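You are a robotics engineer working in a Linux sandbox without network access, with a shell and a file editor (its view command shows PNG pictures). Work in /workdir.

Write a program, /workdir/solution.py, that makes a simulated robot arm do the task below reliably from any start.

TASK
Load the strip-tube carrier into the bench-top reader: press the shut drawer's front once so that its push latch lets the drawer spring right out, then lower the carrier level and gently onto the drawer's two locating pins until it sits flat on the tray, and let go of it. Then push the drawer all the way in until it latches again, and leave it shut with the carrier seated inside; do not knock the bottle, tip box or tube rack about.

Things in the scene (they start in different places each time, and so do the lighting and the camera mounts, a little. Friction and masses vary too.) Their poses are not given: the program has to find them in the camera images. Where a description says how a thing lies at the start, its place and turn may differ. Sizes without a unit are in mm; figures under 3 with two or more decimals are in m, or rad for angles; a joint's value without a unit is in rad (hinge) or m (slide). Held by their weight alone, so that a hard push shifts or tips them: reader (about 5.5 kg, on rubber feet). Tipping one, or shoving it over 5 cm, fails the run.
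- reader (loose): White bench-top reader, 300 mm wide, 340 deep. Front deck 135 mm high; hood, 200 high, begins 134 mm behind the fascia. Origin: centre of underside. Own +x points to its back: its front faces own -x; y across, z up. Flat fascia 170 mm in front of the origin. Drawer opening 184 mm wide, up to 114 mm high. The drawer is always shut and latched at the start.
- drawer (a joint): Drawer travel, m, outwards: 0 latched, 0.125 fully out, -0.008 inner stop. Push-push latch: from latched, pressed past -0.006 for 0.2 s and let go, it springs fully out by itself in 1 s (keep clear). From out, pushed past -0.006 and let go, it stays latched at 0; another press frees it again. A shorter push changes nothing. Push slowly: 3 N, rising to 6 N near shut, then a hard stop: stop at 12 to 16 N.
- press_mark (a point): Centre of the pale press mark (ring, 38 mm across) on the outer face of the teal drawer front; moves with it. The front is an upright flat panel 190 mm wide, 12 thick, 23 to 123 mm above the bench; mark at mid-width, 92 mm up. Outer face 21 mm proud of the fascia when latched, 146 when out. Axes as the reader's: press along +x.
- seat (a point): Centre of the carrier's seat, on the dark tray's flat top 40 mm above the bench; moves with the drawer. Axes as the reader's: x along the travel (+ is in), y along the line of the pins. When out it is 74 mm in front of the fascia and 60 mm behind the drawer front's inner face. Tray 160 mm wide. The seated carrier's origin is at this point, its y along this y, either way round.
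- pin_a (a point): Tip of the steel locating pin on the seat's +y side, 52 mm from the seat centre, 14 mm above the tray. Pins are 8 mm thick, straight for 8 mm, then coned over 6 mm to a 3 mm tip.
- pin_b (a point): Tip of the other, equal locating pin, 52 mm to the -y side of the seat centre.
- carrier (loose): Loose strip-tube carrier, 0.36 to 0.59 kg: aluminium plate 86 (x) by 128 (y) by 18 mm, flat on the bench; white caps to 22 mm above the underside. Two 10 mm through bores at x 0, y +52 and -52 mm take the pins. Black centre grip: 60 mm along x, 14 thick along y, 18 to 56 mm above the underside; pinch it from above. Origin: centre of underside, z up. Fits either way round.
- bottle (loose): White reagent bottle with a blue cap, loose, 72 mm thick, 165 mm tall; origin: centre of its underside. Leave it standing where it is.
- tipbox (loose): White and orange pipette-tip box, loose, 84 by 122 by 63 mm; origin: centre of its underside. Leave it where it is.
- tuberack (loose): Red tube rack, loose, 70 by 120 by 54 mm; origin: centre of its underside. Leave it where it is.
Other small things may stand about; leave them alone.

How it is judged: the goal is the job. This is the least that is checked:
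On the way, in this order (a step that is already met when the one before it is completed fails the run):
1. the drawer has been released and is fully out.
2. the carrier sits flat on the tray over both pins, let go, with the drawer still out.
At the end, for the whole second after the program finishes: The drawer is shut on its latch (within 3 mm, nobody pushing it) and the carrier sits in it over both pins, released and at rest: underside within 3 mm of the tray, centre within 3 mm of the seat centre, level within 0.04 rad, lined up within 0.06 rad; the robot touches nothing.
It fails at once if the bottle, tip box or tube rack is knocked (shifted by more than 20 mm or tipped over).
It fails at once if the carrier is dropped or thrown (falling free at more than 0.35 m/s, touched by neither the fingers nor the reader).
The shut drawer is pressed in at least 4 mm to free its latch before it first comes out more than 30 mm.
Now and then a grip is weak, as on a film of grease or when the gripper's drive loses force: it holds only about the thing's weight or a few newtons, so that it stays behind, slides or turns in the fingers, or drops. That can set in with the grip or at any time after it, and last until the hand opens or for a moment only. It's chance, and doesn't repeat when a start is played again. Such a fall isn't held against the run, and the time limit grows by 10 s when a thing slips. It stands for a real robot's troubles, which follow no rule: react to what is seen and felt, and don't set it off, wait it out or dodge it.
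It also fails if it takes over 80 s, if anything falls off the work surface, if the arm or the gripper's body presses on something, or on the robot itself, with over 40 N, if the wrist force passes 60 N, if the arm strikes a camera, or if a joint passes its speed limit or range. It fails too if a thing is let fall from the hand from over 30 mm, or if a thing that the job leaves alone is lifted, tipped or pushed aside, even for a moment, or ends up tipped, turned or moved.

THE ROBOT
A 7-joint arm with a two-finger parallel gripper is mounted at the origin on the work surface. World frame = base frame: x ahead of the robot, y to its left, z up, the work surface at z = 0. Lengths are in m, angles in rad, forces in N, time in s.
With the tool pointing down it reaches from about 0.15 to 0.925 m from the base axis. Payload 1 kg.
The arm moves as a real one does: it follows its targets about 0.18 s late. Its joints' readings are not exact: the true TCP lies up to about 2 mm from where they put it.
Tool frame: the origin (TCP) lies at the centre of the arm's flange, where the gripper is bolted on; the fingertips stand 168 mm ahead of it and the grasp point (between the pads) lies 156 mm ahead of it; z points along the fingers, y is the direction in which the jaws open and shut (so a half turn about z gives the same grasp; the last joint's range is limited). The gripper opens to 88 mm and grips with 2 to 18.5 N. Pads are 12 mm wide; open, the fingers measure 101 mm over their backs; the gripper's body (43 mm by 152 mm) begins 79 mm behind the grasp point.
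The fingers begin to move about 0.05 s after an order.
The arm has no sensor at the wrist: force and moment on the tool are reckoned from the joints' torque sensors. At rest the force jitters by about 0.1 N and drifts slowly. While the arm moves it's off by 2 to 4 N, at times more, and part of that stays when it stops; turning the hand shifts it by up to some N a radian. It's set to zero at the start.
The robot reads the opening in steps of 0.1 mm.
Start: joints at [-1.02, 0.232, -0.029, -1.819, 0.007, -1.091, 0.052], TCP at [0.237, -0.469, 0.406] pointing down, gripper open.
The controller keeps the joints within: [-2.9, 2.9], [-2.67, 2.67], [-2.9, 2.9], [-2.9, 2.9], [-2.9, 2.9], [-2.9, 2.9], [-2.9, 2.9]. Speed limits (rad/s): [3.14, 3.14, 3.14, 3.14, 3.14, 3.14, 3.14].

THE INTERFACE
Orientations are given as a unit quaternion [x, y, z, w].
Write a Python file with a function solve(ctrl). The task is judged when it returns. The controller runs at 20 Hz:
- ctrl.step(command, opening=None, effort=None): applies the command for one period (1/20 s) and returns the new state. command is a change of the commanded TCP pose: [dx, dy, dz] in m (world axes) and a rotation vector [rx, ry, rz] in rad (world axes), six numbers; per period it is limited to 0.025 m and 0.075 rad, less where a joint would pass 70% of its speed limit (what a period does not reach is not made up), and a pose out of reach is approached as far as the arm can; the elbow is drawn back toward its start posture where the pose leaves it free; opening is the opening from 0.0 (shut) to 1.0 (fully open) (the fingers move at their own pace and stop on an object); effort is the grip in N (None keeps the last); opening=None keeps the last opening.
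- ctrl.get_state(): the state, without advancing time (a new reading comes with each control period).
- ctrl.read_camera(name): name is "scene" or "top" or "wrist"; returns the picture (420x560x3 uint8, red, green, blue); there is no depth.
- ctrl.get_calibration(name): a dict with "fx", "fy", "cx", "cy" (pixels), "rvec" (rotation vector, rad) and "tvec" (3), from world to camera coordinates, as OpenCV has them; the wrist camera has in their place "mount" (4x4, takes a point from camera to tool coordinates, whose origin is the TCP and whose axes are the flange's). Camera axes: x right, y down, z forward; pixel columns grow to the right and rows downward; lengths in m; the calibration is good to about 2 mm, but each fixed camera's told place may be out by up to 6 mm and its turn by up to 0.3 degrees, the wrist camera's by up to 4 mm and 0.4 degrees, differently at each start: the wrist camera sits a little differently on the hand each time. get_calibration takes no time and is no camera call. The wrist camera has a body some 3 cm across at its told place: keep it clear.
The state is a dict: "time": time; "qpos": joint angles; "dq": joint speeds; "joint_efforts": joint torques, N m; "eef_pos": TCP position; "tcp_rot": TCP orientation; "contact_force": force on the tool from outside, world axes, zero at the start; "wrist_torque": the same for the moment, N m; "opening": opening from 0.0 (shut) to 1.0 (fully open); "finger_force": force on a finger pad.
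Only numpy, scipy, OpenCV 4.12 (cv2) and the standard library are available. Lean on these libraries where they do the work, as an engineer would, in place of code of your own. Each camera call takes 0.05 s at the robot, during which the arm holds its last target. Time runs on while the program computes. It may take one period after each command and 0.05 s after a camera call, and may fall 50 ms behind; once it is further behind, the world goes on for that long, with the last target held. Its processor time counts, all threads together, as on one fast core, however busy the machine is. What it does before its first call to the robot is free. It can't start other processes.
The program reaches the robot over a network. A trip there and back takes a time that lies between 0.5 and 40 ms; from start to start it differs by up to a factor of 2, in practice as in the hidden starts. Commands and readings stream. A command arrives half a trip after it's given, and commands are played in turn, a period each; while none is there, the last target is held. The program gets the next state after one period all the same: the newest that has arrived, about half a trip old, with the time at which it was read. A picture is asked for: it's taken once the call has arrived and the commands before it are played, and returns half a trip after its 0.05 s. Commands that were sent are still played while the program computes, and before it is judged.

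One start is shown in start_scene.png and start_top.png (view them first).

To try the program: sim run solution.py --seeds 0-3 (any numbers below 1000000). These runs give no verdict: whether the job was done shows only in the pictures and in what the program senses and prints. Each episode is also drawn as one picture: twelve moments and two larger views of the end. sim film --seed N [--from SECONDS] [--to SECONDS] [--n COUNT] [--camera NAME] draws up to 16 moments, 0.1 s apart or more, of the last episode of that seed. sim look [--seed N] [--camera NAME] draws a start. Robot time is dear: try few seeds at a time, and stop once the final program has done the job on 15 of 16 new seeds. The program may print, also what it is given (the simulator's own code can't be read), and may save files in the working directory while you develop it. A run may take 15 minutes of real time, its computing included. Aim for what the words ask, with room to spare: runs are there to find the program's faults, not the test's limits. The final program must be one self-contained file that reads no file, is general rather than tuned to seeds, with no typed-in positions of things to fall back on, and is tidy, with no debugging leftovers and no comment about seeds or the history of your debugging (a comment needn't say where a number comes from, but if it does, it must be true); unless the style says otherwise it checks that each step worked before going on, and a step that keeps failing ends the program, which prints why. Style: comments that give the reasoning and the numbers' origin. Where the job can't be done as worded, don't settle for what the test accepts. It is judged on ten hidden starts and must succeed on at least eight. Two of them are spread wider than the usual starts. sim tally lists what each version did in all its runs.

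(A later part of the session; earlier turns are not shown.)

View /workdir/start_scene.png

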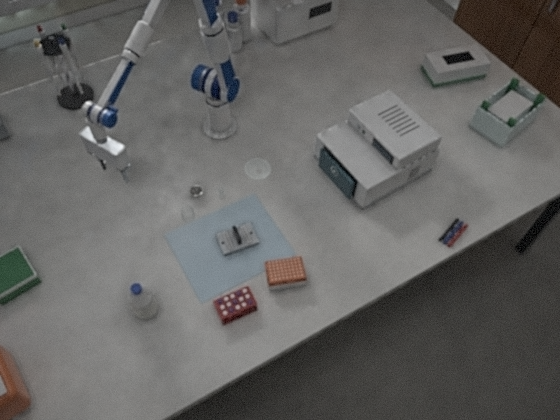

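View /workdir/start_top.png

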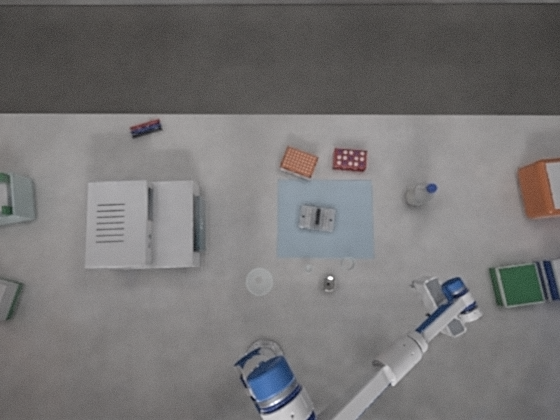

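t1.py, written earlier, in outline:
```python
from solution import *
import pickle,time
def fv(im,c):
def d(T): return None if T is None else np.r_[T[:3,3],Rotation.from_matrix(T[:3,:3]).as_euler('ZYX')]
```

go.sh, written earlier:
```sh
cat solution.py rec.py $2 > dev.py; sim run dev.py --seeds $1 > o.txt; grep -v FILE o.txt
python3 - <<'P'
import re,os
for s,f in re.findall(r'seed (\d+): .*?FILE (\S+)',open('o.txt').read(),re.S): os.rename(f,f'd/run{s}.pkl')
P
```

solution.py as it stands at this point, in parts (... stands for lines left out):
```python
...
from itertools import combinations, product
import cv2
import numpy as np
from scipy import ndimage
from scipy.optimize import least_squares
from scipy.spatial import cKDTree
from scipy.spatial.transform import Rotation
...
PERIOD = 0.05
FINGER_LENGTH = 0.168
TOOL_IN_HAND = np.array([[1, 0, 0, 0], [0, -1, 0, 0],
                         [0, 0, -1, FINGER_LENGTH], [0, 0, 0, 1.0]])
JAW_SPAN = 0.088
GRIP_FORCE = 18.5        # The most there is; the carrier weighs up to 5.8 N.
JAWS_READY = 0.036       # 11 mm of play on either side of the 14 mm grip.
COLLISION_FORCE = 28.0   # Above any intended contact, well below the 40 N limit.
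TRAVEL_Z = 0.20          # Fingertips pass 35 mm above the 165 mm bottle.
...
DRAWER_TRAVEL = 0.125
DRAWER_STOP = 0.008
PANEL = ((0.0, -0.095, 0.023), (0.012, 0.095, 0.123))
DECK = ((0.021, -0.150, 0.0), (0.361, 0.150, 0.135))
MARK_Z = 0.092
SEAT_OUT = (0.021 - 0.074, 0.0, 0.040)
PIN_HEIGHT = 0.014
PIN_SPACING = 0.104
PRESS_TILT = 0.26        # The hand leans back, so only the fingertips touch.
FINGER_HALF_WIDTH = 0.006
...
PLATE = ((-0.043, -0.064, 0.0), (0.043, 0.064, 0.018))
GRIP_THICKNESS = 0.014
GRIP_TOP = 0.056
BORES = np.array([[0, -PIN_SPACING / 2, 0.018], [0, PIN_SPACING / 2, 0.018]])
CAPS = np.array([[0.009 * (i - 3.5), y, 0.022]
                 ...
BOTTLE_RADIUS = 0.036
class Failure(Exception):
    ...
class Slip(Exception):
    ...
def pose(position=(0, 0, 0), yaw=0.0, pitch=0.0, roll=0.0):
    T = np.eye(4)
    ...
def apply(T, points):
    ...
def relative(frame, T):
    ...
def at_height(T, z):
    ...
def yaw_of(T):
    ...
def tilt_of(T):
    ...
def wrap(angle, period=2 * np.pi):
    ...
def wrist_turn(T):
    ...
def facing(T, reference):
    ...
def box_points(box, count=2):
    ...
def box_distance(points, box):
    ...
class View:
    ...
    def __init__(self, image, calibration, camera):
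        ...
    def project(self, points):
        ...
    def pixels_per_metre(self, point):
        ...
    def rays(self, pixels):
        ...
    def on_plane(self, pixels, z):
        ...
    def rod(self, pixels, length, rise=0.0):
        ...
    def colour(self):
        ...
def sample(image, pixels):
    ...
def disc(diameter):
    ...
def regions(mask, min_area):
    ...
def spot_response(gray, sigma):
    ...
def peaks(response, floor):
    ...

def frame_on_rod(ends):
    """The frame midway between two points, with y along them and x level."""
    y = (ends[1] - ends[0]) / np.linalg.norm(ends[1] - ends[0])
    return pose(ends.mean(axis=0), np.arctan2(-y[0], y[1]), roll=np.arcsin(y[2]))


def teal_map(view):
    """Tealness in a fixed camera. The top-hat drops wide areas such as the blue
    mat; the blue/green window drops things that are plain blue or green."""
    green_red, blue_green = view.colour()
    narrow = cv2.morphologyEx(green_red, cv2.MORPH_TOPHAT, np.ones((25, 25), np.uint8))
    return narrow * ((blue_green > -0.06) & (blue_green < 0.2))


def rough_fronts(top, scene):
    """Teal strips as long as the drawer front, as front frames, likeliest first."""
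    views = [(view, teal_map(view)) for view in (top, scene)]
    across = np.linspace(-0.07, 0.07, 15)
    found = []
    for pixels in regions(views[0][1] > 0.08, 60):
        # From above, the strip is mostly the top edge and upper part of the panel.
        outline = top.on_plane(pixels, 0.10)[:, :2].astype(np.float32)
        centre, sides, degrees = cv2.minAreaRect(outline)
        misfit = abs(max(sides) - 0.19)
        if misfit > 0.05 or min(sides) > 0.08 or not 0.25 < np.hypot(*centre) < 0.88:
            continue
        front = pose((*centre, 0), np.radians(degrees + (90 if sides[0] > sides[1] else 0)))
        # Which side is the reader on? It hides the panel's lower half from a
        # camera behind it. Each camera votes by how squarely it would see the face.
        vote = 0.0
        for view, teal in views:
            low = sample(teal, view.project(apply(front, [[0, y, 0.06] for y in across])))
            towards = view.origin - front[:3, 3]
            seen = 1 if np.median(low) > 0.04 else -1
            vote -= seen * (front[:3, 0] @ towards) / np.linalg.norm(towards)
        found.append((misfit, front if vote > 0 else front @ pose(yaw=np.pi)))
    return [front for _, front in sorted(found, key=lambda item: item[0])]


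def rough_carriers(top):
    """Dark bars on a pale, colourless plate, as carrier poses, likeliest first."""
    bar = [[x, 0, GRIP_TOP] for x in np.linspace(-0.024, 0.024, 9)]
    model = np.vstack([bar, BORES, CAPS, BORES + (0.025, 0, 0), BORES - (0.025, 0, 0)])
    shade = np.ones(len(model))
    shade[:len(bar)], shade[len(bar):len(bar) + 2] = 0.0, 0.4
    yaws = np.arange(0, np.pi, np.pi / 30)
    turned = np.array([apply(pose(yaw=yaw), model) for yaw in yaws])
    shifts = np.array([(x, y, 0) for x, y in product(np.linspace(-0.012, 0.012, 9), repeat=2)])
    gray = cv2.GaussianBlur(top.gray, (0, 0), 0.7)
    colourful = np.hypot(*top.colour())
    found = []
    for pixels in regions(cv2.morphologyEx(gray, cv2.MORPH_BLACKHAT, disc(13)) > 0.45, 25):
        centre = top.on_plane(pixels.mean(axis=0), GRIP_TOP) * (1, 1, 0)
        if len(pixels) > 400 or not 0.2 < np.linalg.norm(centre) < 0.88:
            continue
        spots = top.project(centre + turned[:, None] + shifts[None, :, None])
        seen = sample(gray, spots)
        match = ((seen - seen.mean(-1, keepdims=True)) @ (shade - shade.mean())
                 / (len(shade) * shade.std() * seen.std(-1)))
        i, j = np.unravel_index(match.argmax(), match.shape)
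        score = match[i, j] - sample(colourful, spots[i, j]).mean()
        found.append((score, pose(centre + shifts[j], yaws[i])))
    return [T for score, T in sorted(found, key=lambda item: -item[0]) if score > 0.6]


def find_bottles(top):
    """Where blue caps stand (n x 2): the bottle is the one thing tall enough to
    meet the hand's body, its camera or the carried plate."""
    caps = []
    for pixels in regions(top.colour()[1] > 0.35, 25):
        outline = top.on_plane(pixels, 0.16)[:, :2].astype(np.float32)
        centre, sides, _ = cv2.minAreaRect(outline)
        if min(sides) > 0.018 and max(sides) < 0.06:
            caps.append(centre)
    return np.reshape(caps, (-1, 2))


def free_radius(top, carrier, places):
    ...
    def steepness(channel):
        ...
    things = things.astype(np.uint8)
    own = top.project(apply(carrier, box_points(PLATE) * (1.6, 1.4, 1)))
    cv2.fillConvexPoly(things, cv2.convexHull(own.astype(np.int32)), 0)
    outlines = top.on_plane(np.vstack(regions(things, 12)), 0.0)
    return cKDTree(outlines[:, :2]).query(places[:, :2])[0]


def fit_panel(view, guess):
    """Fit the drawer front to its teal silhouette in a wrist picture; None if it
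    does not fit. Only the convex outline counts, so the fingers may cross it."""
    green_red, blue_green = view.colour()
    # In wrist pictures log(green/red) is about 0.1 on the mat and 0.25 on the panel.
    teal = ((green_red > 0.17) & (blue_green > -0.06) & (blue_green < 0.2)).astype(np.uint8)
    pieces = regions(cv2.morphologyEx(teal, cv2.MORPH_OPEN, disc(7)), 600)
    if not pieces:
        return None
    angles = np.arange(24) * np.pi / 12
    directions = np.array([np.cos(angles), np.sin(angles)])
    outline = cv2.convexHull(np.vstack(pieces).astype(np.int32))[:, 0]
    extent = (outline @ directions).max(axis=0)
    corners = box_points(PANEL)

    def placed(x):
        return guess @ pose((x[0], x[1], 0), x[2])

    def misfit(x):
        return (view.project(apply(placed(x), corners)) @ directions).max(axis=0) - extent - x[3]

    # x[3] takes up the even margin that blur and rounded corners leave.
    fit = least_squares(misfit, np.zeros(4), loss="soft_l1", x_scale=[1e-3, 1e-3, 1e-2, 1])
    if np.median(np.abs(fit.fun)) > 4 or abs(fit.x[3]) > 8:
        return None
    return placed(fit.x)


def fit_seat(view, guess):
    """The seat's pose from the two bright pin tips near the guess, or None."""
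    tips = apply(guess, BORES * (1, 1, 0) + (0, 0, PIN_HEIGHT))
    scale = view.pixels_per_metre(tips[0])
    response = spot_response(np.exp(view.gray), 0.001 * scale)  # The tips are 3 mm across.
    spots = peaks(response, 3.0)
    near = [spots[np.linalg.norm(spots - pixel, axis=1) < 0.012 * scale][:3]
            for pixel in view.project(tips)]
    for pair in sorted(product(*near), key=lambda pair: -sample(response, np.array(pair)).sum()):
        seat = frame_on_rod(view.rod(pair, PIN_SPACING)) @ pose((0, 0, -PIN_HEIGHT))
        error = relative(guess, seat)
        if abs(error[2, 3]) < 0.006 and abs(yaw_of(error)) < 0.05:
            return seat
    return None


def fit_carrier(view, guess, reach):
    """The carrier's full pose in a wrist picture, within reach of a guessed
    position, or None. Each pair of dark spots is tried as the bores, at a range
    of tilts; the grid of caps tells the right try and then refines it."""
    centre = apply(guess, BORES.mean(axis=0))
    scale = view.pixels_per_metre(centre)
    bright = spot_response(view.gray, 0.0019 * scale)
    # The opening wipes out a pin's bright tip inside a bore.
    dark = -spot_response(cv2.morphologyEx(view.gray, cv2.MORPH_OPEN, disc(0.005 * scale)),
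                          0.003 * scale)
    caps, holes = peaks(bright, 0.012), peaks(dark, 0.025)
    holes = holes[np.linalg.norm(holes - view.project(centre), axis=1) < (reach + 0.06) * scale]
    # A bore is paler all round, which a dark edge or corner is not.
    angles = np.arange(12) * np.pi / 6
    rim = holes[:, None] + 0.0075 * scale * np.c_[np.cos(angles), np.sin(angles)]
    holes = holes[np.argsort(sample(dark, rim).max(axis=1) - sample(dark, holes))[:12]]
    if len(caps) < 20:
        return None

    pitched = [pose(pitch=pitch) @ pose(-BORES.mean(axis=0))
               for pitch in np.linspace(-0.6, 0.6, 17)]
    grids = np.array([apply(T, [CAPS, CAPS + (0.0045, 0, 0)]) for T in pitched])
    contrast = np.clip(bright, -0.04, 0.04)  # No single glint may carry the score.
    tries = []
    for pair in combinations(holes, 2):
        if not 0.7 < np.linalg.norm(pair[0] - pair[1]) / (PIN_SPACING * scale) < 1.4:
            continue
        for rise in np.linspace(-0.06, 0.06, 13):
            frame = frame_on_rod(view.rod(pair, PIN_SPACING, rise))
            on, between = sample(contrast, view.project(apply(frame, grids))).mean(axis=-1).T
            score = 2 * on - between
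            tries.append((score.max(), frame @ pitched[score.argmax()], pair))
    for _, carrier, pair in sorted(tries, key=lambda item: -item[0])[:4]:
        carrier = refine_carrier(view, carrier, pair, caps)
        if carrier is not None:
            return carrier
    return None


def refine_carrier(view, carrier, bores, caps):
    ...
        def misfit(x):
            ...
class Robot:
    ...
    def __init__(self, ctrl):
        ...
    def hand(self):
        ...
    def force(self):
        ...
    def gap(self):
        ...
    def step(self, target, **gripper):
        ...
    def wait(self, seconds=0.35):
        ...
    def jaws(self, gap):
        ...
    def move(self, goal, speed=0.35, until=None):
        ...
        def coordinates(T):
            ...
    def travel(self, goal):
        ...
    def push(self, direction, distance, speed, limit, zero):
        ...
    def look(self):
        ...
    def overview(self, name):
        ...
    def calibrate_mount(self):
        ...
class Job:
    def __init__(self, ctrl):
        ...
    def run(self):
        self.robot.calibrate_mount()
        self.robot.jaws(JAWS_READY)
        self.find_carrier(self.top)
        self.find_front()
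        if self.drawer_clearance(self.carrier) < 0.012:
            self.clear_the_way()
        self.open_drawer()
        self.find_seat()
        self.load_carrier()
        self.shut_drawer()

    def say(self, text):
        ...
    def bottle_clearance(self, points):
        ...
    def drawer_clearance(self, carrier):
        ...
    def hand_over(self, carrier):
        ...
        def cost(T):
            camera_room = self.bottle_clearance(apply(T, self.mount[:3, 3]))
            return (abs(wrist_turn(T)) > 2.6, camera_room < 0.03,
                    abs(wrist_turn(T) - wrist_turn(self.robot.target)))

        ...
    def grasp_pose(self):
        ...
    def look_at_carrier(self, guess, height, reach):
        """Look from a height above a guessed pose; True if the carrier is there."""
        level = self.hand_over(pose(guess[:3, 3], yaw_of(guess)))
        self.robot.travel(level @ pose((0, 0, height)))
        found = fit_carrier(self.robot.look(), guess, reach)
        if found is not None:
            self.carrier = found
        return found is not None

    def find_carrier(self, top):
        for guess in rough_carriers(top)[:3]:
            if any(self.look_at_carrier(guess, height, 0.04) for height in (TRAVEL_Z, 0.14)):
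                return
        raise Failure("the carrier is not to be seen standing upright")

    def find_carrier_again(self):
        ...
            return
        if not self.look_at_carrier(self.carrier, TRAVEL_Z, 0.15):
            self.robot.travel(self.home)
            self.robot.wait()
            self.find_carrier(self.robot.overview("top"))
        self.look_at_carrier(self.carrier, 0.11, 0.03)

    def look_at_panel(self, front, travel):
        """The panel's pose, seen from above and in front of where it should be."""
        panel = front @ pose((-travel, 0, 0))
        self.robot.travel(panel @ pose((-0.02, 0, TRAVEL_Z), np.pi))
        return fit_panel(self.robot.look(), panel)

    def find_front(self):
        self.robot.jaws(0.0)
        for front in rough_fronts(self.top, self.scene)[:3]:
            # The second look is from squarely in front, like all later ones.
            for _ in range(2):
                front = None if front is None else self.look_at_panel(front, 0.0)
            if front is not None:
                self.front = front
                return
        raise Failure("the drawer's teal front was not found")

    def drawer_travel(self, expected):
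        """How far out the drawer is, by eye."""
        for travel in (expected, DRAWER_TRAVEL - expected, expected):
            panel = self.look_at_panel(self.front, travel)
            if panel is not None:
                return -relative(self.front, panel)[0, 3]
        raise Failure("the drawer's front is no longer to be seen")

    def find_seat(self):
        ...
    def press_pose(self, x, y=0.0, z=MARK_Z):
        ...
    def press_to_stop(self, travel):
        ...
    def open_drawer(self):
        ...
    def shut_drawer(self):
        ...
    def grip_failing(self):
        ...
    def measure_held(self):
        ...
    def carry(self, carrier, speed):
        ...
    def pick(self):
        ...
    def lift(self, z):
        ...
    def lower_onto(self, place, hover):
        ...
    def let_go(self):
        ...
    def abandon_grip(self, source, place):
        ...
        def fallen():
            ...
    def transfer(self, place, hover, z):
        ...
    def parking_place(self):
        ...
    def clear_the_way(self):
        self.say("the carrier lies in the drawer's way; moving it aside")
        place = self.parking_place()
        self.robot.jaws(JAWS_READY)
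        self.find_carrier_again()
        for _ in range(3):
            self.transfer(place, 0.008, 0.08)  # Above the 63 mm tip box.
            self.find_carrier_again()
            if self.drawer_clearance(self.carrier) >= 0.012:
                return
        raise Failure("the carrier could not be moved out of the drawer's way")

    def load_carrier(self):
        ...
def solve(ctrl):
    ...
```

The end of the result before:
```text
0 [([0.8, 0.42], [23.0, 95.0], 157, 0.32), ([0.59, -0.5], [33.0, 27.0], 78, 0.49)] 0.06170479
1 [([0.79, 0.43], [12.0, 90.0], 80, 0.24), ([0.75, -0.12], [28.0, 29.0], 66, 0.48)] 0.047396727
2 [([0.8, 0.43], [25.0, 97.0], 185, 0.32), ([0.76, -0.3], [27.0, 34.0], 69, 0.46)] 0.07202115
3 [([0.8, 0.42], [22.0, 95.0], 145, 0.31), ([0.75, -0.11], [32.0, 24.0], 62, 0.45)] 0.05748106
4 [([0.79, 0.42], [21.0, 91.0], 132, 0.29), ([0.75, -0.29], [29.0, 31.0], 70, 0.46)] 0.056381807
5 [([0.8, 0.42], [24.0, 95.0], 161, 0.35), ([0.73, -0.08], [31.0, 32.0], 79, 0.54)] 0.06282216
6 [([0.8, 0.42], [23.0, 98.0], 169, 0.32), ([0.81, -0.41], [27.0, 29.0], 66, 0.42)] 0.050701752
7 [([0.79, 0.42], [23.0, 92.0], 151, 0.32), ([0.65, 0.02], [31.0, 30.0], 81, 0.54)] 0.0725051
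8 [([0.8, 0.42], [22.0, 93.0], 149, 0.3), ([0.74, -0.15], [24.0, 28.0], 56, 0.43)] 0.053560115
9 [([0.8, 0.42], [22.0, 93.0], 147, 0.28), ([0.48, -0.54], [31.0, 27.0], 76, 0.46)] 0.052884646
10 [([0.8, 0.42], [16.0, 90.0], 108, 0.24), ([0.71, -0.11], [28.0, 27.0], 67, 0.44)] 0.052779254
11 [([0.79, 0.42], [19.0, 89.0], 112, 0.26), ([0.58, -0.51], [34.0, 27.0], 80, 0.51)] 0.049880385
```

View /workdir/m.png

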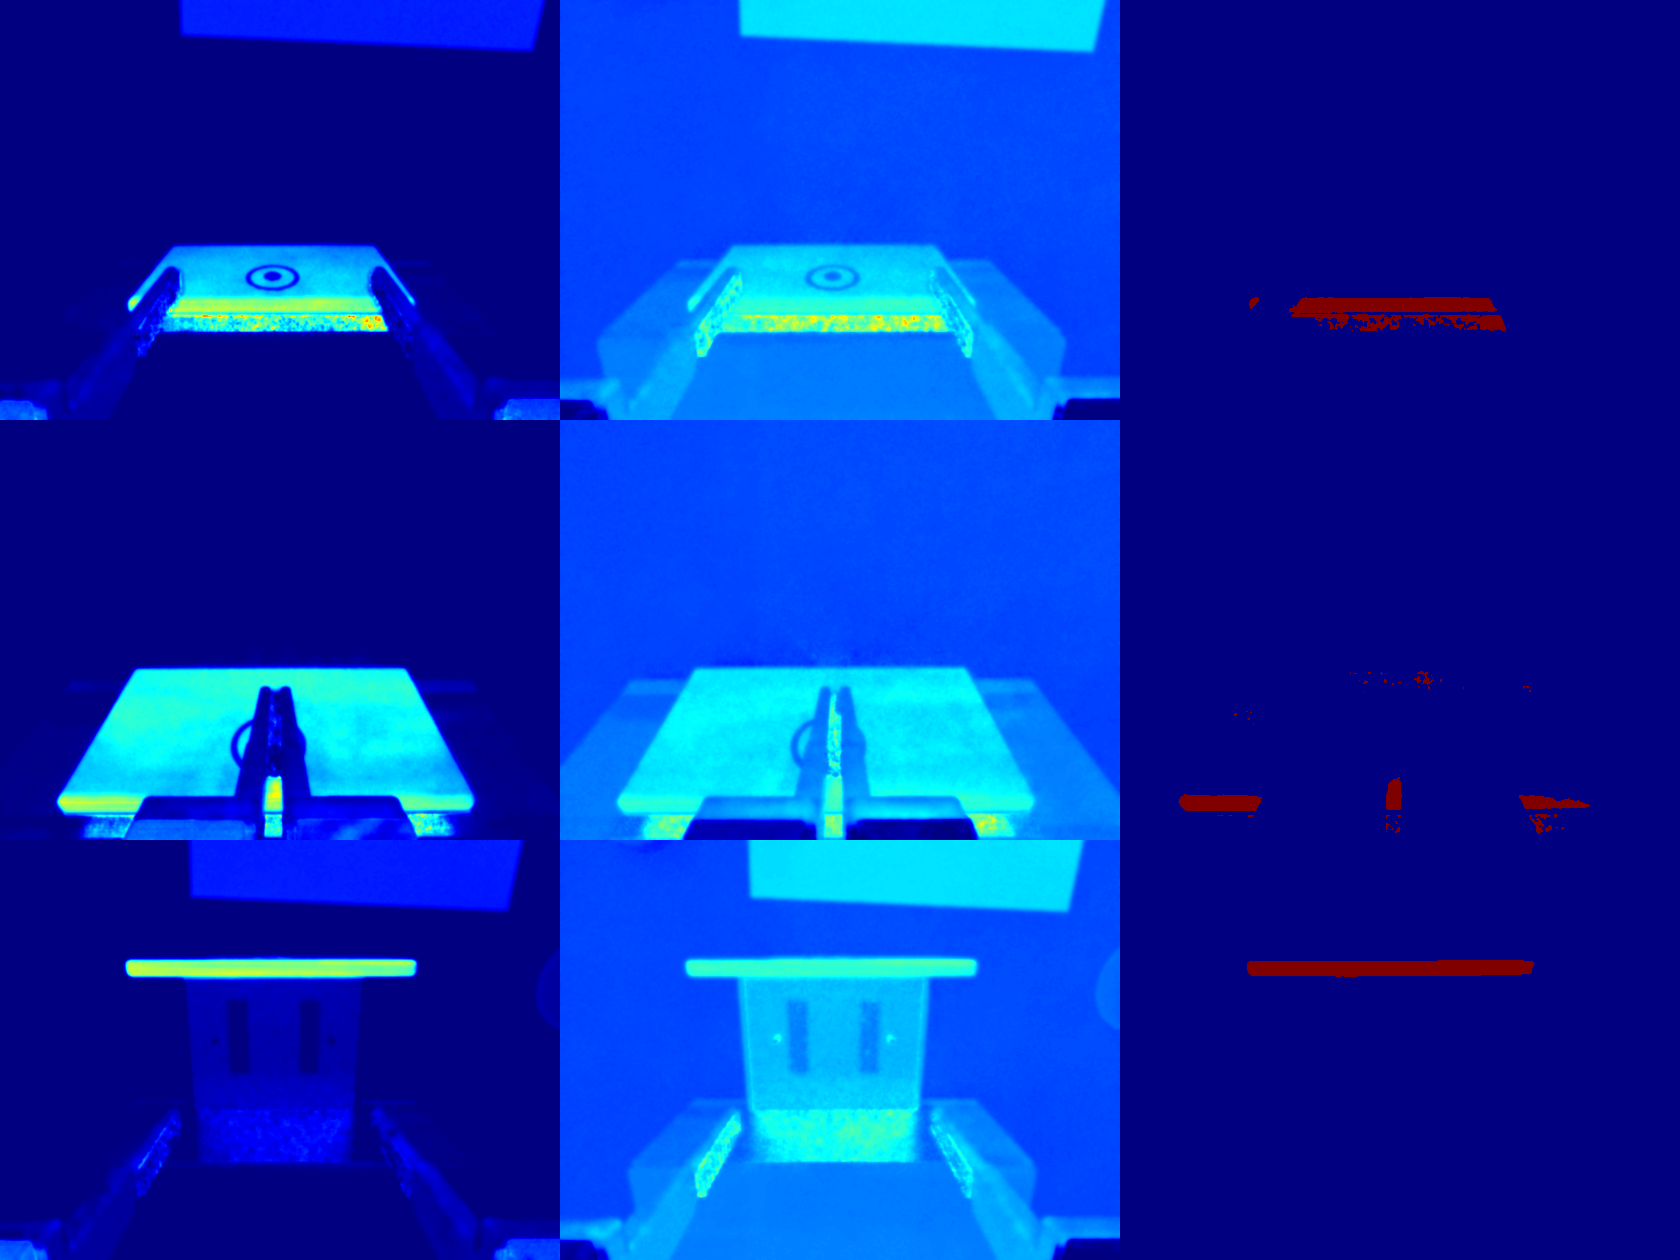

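```bash
cd /workdir; cat > ed.py <<'E'
def edit(*pairs,f='/workdir/solution.py'):
    s=open(f).read()
    for p in pairs:
        if len(p)==2:
            assert s.count(p[0])==1,(s.count(p[0]),p[0]);s=s.replace(*p)
        else:
            i=s.index(p[0]);j=s.index(p[1],i);s=s[:i]+p[2]+s[j:]
    open(f,'w').write(s)
E
python3 - <<'E'
from ed import edit
edit(('def fit_panel','def fit_seat','''def fit_panel(view, guess):
    """The drawer front's frame from its teal top edge, seen by the wrist camera
    from straight above; None if there is no such strip near the guess."""
    # In pictures log(green/red) is about 0.22 on this edge and 0.1 or less on the
    # mat. The black gap behind the panel has no colour to be trusted.
    teal = (teal_map(view, 61) > 0.06) & (view.colour()[0] > 0.12) & (view.image[..., 1] > 55)
    for pixels in regions(cv2.morphologyEx(teal.astype(np.uint8), cv2.MORPH_OPEN, disc(5)), 1500):
        panel, length, width = strip(view, pixels, PANEL[1][2])
        panel = facing(panel, guess) @ pose((-PANEL[1][0] / 2, 0, 0))
        if abs(length - 0.19) < 0.012 and width < 0.03 and abs(relative(guess, panel)[1, 3]) < 0.04:
            return panel
    return None


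'''),
('def teal_map','def rough_fronts','''def teal_map(view, widest):
    """Tealness of things narrower than a number of pixels, which leaves out the
    blue mat. The blue/green window leaves out what is plain blue or green."""
    green_red, blue_green = view.colour()
    narrow = cv2.morphologyEx(green_red, cv2.MORPH_TOPHAT, np.ones((widest, widest), np.uint8))
    return narrow * ((blue_green > -0.06) & (blue_green < 0.2))


def strip(view, pixels, z):
    """The rectangle round a patch seen at height z: its frame on the bench, with
    y along it, then its length and its width."""
    centre, sides, degrees = cv2.minAreaRect(view.on_plane(pixels, z)[:, :2].astype(np.float32))
    yaw = np.radians(degrees + (90 if sides[0] > sides[1] else 0))
    return pose((*centre, 0), yaw), max(sides), min(sides)


'''),
('teal_map(view))','teal_map(view, 25))'),
('        outline = top.on_plane(pixels, 0.10)','        # Which side','''        front, length, width = strip(top, pixels, 0.10)
        misfit = abs(length - 0.19)
        if misfit > 0.05 or width > 0.08 or not 0.25 < np.linalg.norm(front[:3, 3]) < 0.88:
            continue
'''),
('def rough_carriers(top):','def rough_carriers(top, front):'),
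('''    model = np.vstack([bar, BORES, CAPS, BORES + (0.025, 0, 0), BORES - (0.025, 0, 0)])
''','''    bare = [[x, y, PLATE[1][2]] for x, y in product((-0.036, 0.036), (-0.052, -0.015, 0.015, 0.052))]
    model = np.vstack([bar, BORES, CAPS, bare])
'''),
('''            continue
        spots = top''','''            continue
        if box_distance(apply(np.linalg.inv(front), centre), DECK) < 0.04:
            continue  # The reader's display and vents are dark bars too.
        spots = top'''),
('    for pixels in regions(top.colour()[1] > 0.35','    return np.reshape(caps','''    # In pictures the cap is 30 mm across and its log(blue/green) peaks above 0.4.
    for pixels in regions(top.colour()[1] > 0.18, 25):
        cap, length, width = strip(top, pixels, 0.16)
        if width > 0.015 and length < 0.05:
            caps.append(cap[:2, 3])
'''),
('''        self.robot.jaws(JAWS_READY)
        self.find_carrier(self.top)
        self.find_front()
''','''        self.find_front()
        self.find_carrier(self.top)
'''),
('rough_carriers(top)[:3]','rough_carriers(top, self.front)[:3]'),
('    def look_at_panel','    def drawer_travel','''    def look_at_panel(self, front, travel):
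        """The panel's pose, or None. Seen from aside its face shows too and biases
        the fit, so the camera moves over it until it is within 5 mm."""
        panel = front @ pose((-travel, 0, 0))
        for _ in range(3):
            guess = panel
            self.robot.travel(guess @ pose((self.robot.mount[0, 3] + 0.006, 0, TRAVEL_Z), np.pi))
            panel = fit_panel(self.robot.look(), guess)
            if panel is None or abs(relative(guess, panel)[0, 3]) < 0.005:
                break
        return panel

    def find_front(self):
        self.robot.jaws(0.0)
        for guess in rough_fronts(self.top, self.scene)[:3]:
            self.front = self.look_at_panel(guess, 0.0)
            if self.front is not None:
                return
        raise Failure("the drawer's teal front was not found")

'''),
('apply(T, self.mount[:3, 3])','apply(T, self.robot.mount[:3, 3])'),
('''        found.append((misfit, front if vote > 0 else front @ pose(yaw=np.pi)))''','''        front = front @ pose(yaw=0 if vote > 0 else np.pi) @ pose((-PANEL[1][0] / 2, 0, 0))
        found.append((misfit, front))'''),
)
E
sed -i 's/rough_carriers(top)/rough_carriers(top,F[0])/' t1.py; python3 t1.py; bash go.sh 0-2
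```

```text
0 2 [0.5005 0.0915 1.3206] 4 [ 0.5025 -0.0424  1.885 ] [ 0.5858 -0.5031] clr 0.000 0.14 [ 0.9018  2.024  -1.8716]
1 2 [0.5852 0.1423 1.7966] 5 [ 0.4712 -0.2736  2.4086] [ 0.7531 -0.1179] clr 0.190 0.12 [-0.0137 -1.7639 -1.603 ]
2 1 [0.4799 0.1846 1.3773] 3 [ 0.5002 -0.1388  1.7802] [ 0.7584 -0.3006] clr 0.126 0.09 [2.1051 1.3199 0.5257]
3 2 [0.576  0.1368 1.6125] 4 [ 0.4343 -0.1673  1.4661] [ 0.7535 -0.1132] clr 0.137 0.10 [-1.3008  0.8539 -2.1144]
4 2 [0.4858 0.2027 1.359 ] 4 [ 0.4967 -0.1291  0.4189] [ 0.7501 -0.2904] clr 0.110 0.11 [-1.8968  1.0153  2.6239]
5 2 [0.479  0.2636 1.4603] 5 [ 0.436  -0.2496  2.3038] [ 0.7334 -0.0799  0.2057 -0.6736] clr 0.304 0.12 [-4.0361  2.0371  1.4183]
6 1 [0.4574 0.1618 1.5138] 4 [ 0.5555 -0.2964  0.4189] [ 0.8113 -0.4135 -0.0851 -0.1171] clr 0.242 0.14 [-1.0009  2.0572 -3.0812]
7 1 [0.5421 0.2261 1.4396] 4 [ 0.4566 -0.0697  2.9322] [ 0.646   0.0218  0.2137 -0.6706] clr 0.100 0.12 [-0.9175  0.1295 -1.3305]
8 2 [0.557  0.2625 1.7249] 3 [ 0.5078 -0.2629  2.0944] [ 0.7448 -0.1453] clr 0.319 0.11 [-0.2373 -0.3261 -1.5234]
9 1 [0.5236 0.1463 1.7039] 5 [ 0.5718 -0.1478  1.6755] [ 0.4754 -0.5449  0.2173 -0.6614] clr 0.128 0.12 [-1.5186  2.2858 -2.0396]
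10 1 [0.5245 0.2115 1.3822] 2 [ 0.447  -0.3224  2.5133] [ 0.7069 -0.1122  0.1969 -0.6628] clr 0.327 0.11 [ 0.7152 -1.6029  0.9231]
11 2 [0.3999 0.1607 1.3353] 4 [ 0.5373 -0.2291  1.2566] [ 0.5814 -0.5135] clr 0.182 0.12 [2.6989 2.2501 2.2308]
c200 [ 0.4342 -0.165   0.0038  1.4708 -0.0236 -0.043 ] 0.040
c80 [ 0.4331 -0.1659  0.0031  1.4677  0.0178 -0.016 ] 0.063
f170 None 0.009
fpre None 0.008
pressed None 0.007
s200 [0.5805 0.0083 0.     1.6143 0.     0.    ] 0.007
s100 [ 0.5764  0.0801  0.0415 -1.526   0.      0.    ] 0.003
c30 None 0.044
grip [ 0.4335 -0.1659  0.0029  1.4672  0.0093 -0.0055] 0.035
lift [ 0.4332 -0.1662  0.0229  1.4677  0.0129 -0.0023] 0.040
seed 0: ran (50.91 s, 0.74 s of it while the program computed)
  peaks (forces smoothed over 0.04 s; joint_speed as a share of its limit): {'wrist_N': 18.46, 'joint_speed': 0.5}
  printed:
      7.2 s  the carrier lies in the drawer's way; moving it aside
     24.4 s  pressed: the drawer is 124.9 mm out
     39.5 s  carrier: 1.3 mm off the seat, 2.3 mm high, tilted 0.016, turned -0.001
     49.6 s  pushed in: the drawer is -0.5 mm out
     49.6 s  done: the carrier is seated and the drawer is latched
seed 1: ran (44.04 s, 0.48 s of it while the program computed)
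  peaks (forces smoothed over 0.04 s; joint_speed as a share of its limit): {'wrist_N': 14.78, 'joint_speed': 0.36}
  printed:
     15.7 s  pressed: the drawer is 124.8 mm out
     32.3 s  carrier: 0.9 mm off the seat, 2.4 mm high, tilted 0.005, turned 0.001
     42.7 s  pushed in: the drawer is -1.5 mm out
     42.7 s  done: the carrier is seated and the drawer is latched
seed 2: ran (43.16 s, 0.55 s of it while the program computed)
  peaks (forces smoothed over 0.04 s; joint_speed as a share of its limit): {'wrist_N': 19.59, 'joint_speed': 0.51}
  printed:
     15.7 s  pressed: the drawer is 124.9 mm out
     31.8 s  carrier: 1.1 mm off the seat, 2.2 mm high, tilted 0.011, turned -0.002
     41.8 s  pushed in: the drawer is -0.7 mm out
     41.8 s  done: the carrier is seated and the drawer is latched
seed 0 drawn, picture: /workdir/pics/film_18_0.png
seed 1 drawn, picture: /workdir/pics/film_18_1.png
seed 2 drawn, picture: /workdir/pics/film_18_2.png
3 run
```

```bash
cd /workdir; cat > an.py <<'E'
from t1 import *
import sys
rows=[];pl=[]
for s in sys.argv[1:]:
    L=pickle.load(open(f'd/run{s}.pkl','rb'));print('seed',s)
    for c in L['calls']:
        r=c['res'];print('%.1f'%c['t'],c['name'],d(r),'' if r is None or c['name']!='fit_carrier' else d(relative(c['hand'],facing(r,c['hand']))))
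    if L['seat'] is not None:print('seat in front',d(relative(L['front'],L['seat'])))
    P=np.full((400,1800,3),255,'u1');t=np.array([x[0]['time'] for x in L['steps']]);F=np.array([x[0]['contact_force'] for x in L['steps']]);k=1800/t[-1]
    for y in range(-20,21,5):cv2.line(P,(0,200-y*9),(1800,200-y*9),(210,)*3 if y else (100,)*3)
    for x in range(0,int(t[-1]),2):cv2.putText(P,str(x),(int(x*k),395),0,.4,(0,0,0))
    for y,col in((F[:,0],(0,0,255)),(F[:,1],(0,160,0)),(F[:,2],(255,0,0)),([x[2][2,3]*80 for x in L['steps']],(0,0,0)),([-x[0]['finger_force'] for x in L['steps']],(200,0,200))):
        cv2.polylines(P,[np.c_[t*k,200-np.array(y)*9].astype('i4')],False,col)
    pl.append(P)
cv2.imwrite('f.png',np.vstack(pl))
im=[cv2.putText(c['img'].copy(),'%.1f %s'%(c['t'],c['res'] is not None),(5,20),0,.7,(255,0,0),2) for c in L['calls']][-20:];im+=[im[0]*0]*(-len(im)%4)
cv2.imwrite('m.png',cv2.resize(np.vstack([np.hstack(im[i:i+4]) for i in range(0,len(im),4)])[...,::-1],None,fx=.8,fy=.8,interpolation=cv2.INTER_AREA))
E
python3 an.py 0 2 1
```

View /workdir/f.png

View /workdir/m.png

```text
seed 0
4.3 fit_panel [0.4968 0.0853 0.     1.3326 0.     0.    ] 
5.0 fit_panel [0.4965 0.0847 0.     1.3367 0.     0.    ] 
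6.4 fit_carrier None 
7.2 fit_carrier [ 0.5003 -0.0442  0.      1.9428  0.0428 -0.0052] [ 0.0005 -0.0035 -0.1418  0.0579 -0.0405  0.0043]
8.0 fit_carrier [ 0.5    -0.0433  0.0001  1.9394  0.0073 -0.0169] [-0.0022  0.0003 -0.111  -0.002  -0.0054  0.017 ]
10.0 fit_carrier [ 0.4997 -0.0439  0.0004  1.9407  0.0238 -0.0071] [-0.0001 -0.0005 -0.0257  0.0014 -0.0146 -0.0102]
10.8 fit_carrier [ 0.4996 -0.0438  0.0148  1.9407  0.0251 -0.0136] [-0.     -0.0002 -0.0256  0.0017 -0.0165 -0.0026]
11.7 fit_carrier [ 0.4991 -0.0438  0.0798  1.9393 -0.0069 -0.0022] [-0.0003 -0.0002 -0.0258  0.0007 -0.008   0.0006]
12.9 fit_carrier [ 0.5    -0.1451  0.081   1.3389  0.004   0.0072] [-0.0003 -0.0004 -0.0259  0.0029 -0.0102 -0.007 ]
14.2 fit_carrier [ 0.5005 -0.1448  0.0092  1.3371  0.0031 -0.0012] [-0.0002 -0.0003 -0.0258  0.0031 -0.0117 -0.0062]
14.8 fit_carrier [ 0.5    -0.1442  0.0076  1.3364  0.0003  0.0008] [-0.0002 -0.0003 -0.0258  0.003  -0.0119 -0.0064]
17.4 fit_carrier [ 0.5022 -0.1456  0.0001  1.3296  0.0057 -0.0078] [-0.0003  0.0011 -0.11   -0.0065 -0.004   0.0087]
24.4 fit_panel [ 0.4664 -0.0365  0.      1.3389  0.      0.    ] 
25.3 fit_seat [ 0.4825  0.0342  0.0386 -1.8057  0.      0.    ] 
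27.5 fit_carrier [ 0.5024 -0.1457  0.0004  1.3306  0.0155 -0.007 ] [-0.0017 -0.0006 -0.1117  0.0008 -0.014   0.0054]
29.5 fit_carrier [ 0.5023 -0.1456  0.0004  1.3321  0.007  -0.0017] [-0.0017 -0.0003 -0.0259  0.0014  0.0102 -0.0049]
30.3 fit_carrier [ 0.5019 -0.1456  0.0147  1.3309  0.0108 -0.0055] [-0.0016 -0.0001 -0.0259  0.0003  0.0063 -0.0005]
31.8 fit_carrier [ 0.5019 -0.1453  0.1449  1.3337 -0.0039  0.0053] [-0.0018 -0.0002 -0.0261  0.0016  0.0119 -0.0048]
33.4 fit_carrier [ 0.4822  0.0324  0.1456  1.3365  0.0156 -0.0056] [-0.0014 -0.0001 -0.0264  0.0012 -0.0022  0.0004]
34.8 fit_carrier [ 0.4826  0.0325  0.0597  1.3348 -0.011  -0.0015] [-0.0018 -0.0001 -0.0264  0.001   0.0103  0.0013]
35.5 fit_carrier [0.482  0.0346 0.0582 1.337  0.0015 0.0008] [-0.0017 -0.0001 -0.0263  0.001   0.0091  0.0012]
36.2 fit_carrier [ 0.4827  0.0343  0.0588  1.3353 -0.0009 -0.0024] [-0.0017 -0.     -0.0263  0.0005  0.0098  0.0034]
39.5 fit_carrier [ 0.4836  0.0336  0.0409  1.3345  0.016  -0.0009] [-0.0009  0.0007 -0.1086 -0.0018 -0.0138  0.0019]
49.5 fit_panel [0.4967 0.0852 0.     1.3359 0.     0.    ] 
seat in front [-0.0524  0.0019  0.0386  3.1408  0.      0.    ]
seed 2
4.7 fit_panel [0.473  0.1777 0.     1.3733 0.     0.    ] 
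5.3 fit_panel [0.4724 0.1778 0.     1.3719 0.     0.    ] 
7.6 fit_carrier None 
8.4 fit_carrier [ 0.4948 -0.1431 -0.      1.7822  0.0331 -0.03  ] [ 0.0013 -0.0068 -0.142   0.0027 -0.0307  0.0288]
15.7 fit_panel [0.4471 0.0555 0.     1.3738 0.     0.    ] 
16.6 fit_seat [ 0.4614  0.126   0.0398 -1.7751  0.      0.    ] 
19.2 fit_carrier [ 0.4943 -0.1427  0.0006  1.7875 -0.0013 -0.0105] [-0.0028 -0.0002 -0.1112  0.004   0.0026  0.0092]
21.2 fit_carrier [ 0.4937 -0.143   0.0008  1.7843  0.0097 -0.003 ] [-0.0019 -0.0005 -0.0259 -0.0032 -0.01   -0.0079]
22.0 fit_carrier [ 0.4926 -0.1429  0.0151  1.7852  0.0104 -0.0015] [-0.0018 -0.0004 -0.0257 -0.0019 -0.0114 -0.0077]
23.5 fit_carrier [ 0.4927 -0.1428  0.1447  1.7853 -0.0032  0.0018] [-0.002  -0.0003 -0.026  -0.0004 -0.0078 -0.0083]
25.6 fit_carrier [ 0.4609  0.1237  0.1455  1.3628  0.0125 -0.0109] [-0.0017 -0.0002 -0.0262 -0.005  -0.0194  0.0026]
26.9 fit_carrier [ 0.4614  0.1233  0.061   1.3657 -0.0005  0.0038] [-0.0017 -0.0003 -0.0261 -0.004  -0.0184 -0.0019]
27.6 fit_carrier [ 0.4607  0.1267  0.0593  1.3685 -0.0011  0.0023] [-0.0018 -0.0003 -0.026  -0.0037 -0.0166 -0.0033]
28.3 fit_carrier [ 0.4613  0.1262  0.0598  1.3654 -0.0005 -0.0016] [-0.0018 -0.0003 -0.0261 -0.0046 -0.0163 -0.0016]
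31.7 fit_carrier [ 0.4624  0.1257  0.042   1.3641  0.0082 -0.0073] [-0.0013 -0.     -0.1082 -0.0021 -0.0071  0.0083]
41.7 fit_panel [0.4733 0.1783 0.     1.3621 0.     0.    ] 
seat in front [-0.0529  0.0005  0.0398  3.1362  0.      0.    ]
seed 1
4.6 fit_panel [0.5903 0.1296 0.     1.7954 0.     0.    ] 
5.3 fit_panel [0.5902 0.1284 0.     1.8137 0.     0.    ] 
8.0 fit_carrier [ 0.4756 -0.2843  0.0002  2.3985  0.0025  0.0112] [ 0.0101 -0.0048 -0.2007 -0.0093 -0.0006 -0.011 ]
15.6 fit_panel [0.6174 0.0065 0.     1.7998 0.     0.    ] 
16.5 fit_seat [ 0.6004  0.0778  0.0379 -1.3426  0.      0.    ] 
19.7 fit_carrier [ 0.4758 -0.2841 -0.0001  2.3982 -0.0022  0.0037] [-0.002   0.0009 -0.1123 -0.0002  0.0052 -0.0042]
21.7 fit_carrier [ 0.476  -0.284  -0.0006  2.392  -0.0005 -0.009 ] [-0.0014  0.0008 -0.0265 -0.0061  0.0004  0.0129]
22.5 fit_carrier [ 0.4755 -0.2833  0.0136  2.3919 -0.0003 -0.009 ] [-0.0013  0.0008 -0.0265 -0.0068 -0.0013  0.0129]
24.0 fit_carrier [ 0.4755 -0.2838  0.1452  2.3909  0.0037  0.0003] [-0.0012  0.0008 -0.0264 -0.0078 -0.0043  0.0129]
26.9 fit_carrier [0.6    0.075  0.146  1.8052 0.0206 0.0113] [-0.0005  0.     -0.0261 -0.0013 -0.0232  0.0018]
28.3 fit_carrier [ 0.6011  0.0766  0.0589  1.7969 -0.001  -0.0025] [-0.0007  0.0001 -0.0263 -0.0034 -0.0205  0.0036]
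28.9 fit_carrier [ 0.6003  0.0775  0.0576  1.798  -0.0013 -0.0006] [-0.0007  0.0001 -0.0262 -0.0041 -0.0193  0.0046]
32.2 fit_carrier [0.6013 0.0779 0.0404 1.7996 0.0045 0.0026] [-0.0014  0.0002 -0.1093  0.001  -0.0034 -0.0016]
42.7 fit_panel [0.5901 0.1298 0.     1.7965 0.     0.    ] 
seat in front [-0.0515  0.0023  0.0379  3.1269  0.      0.    ]
```

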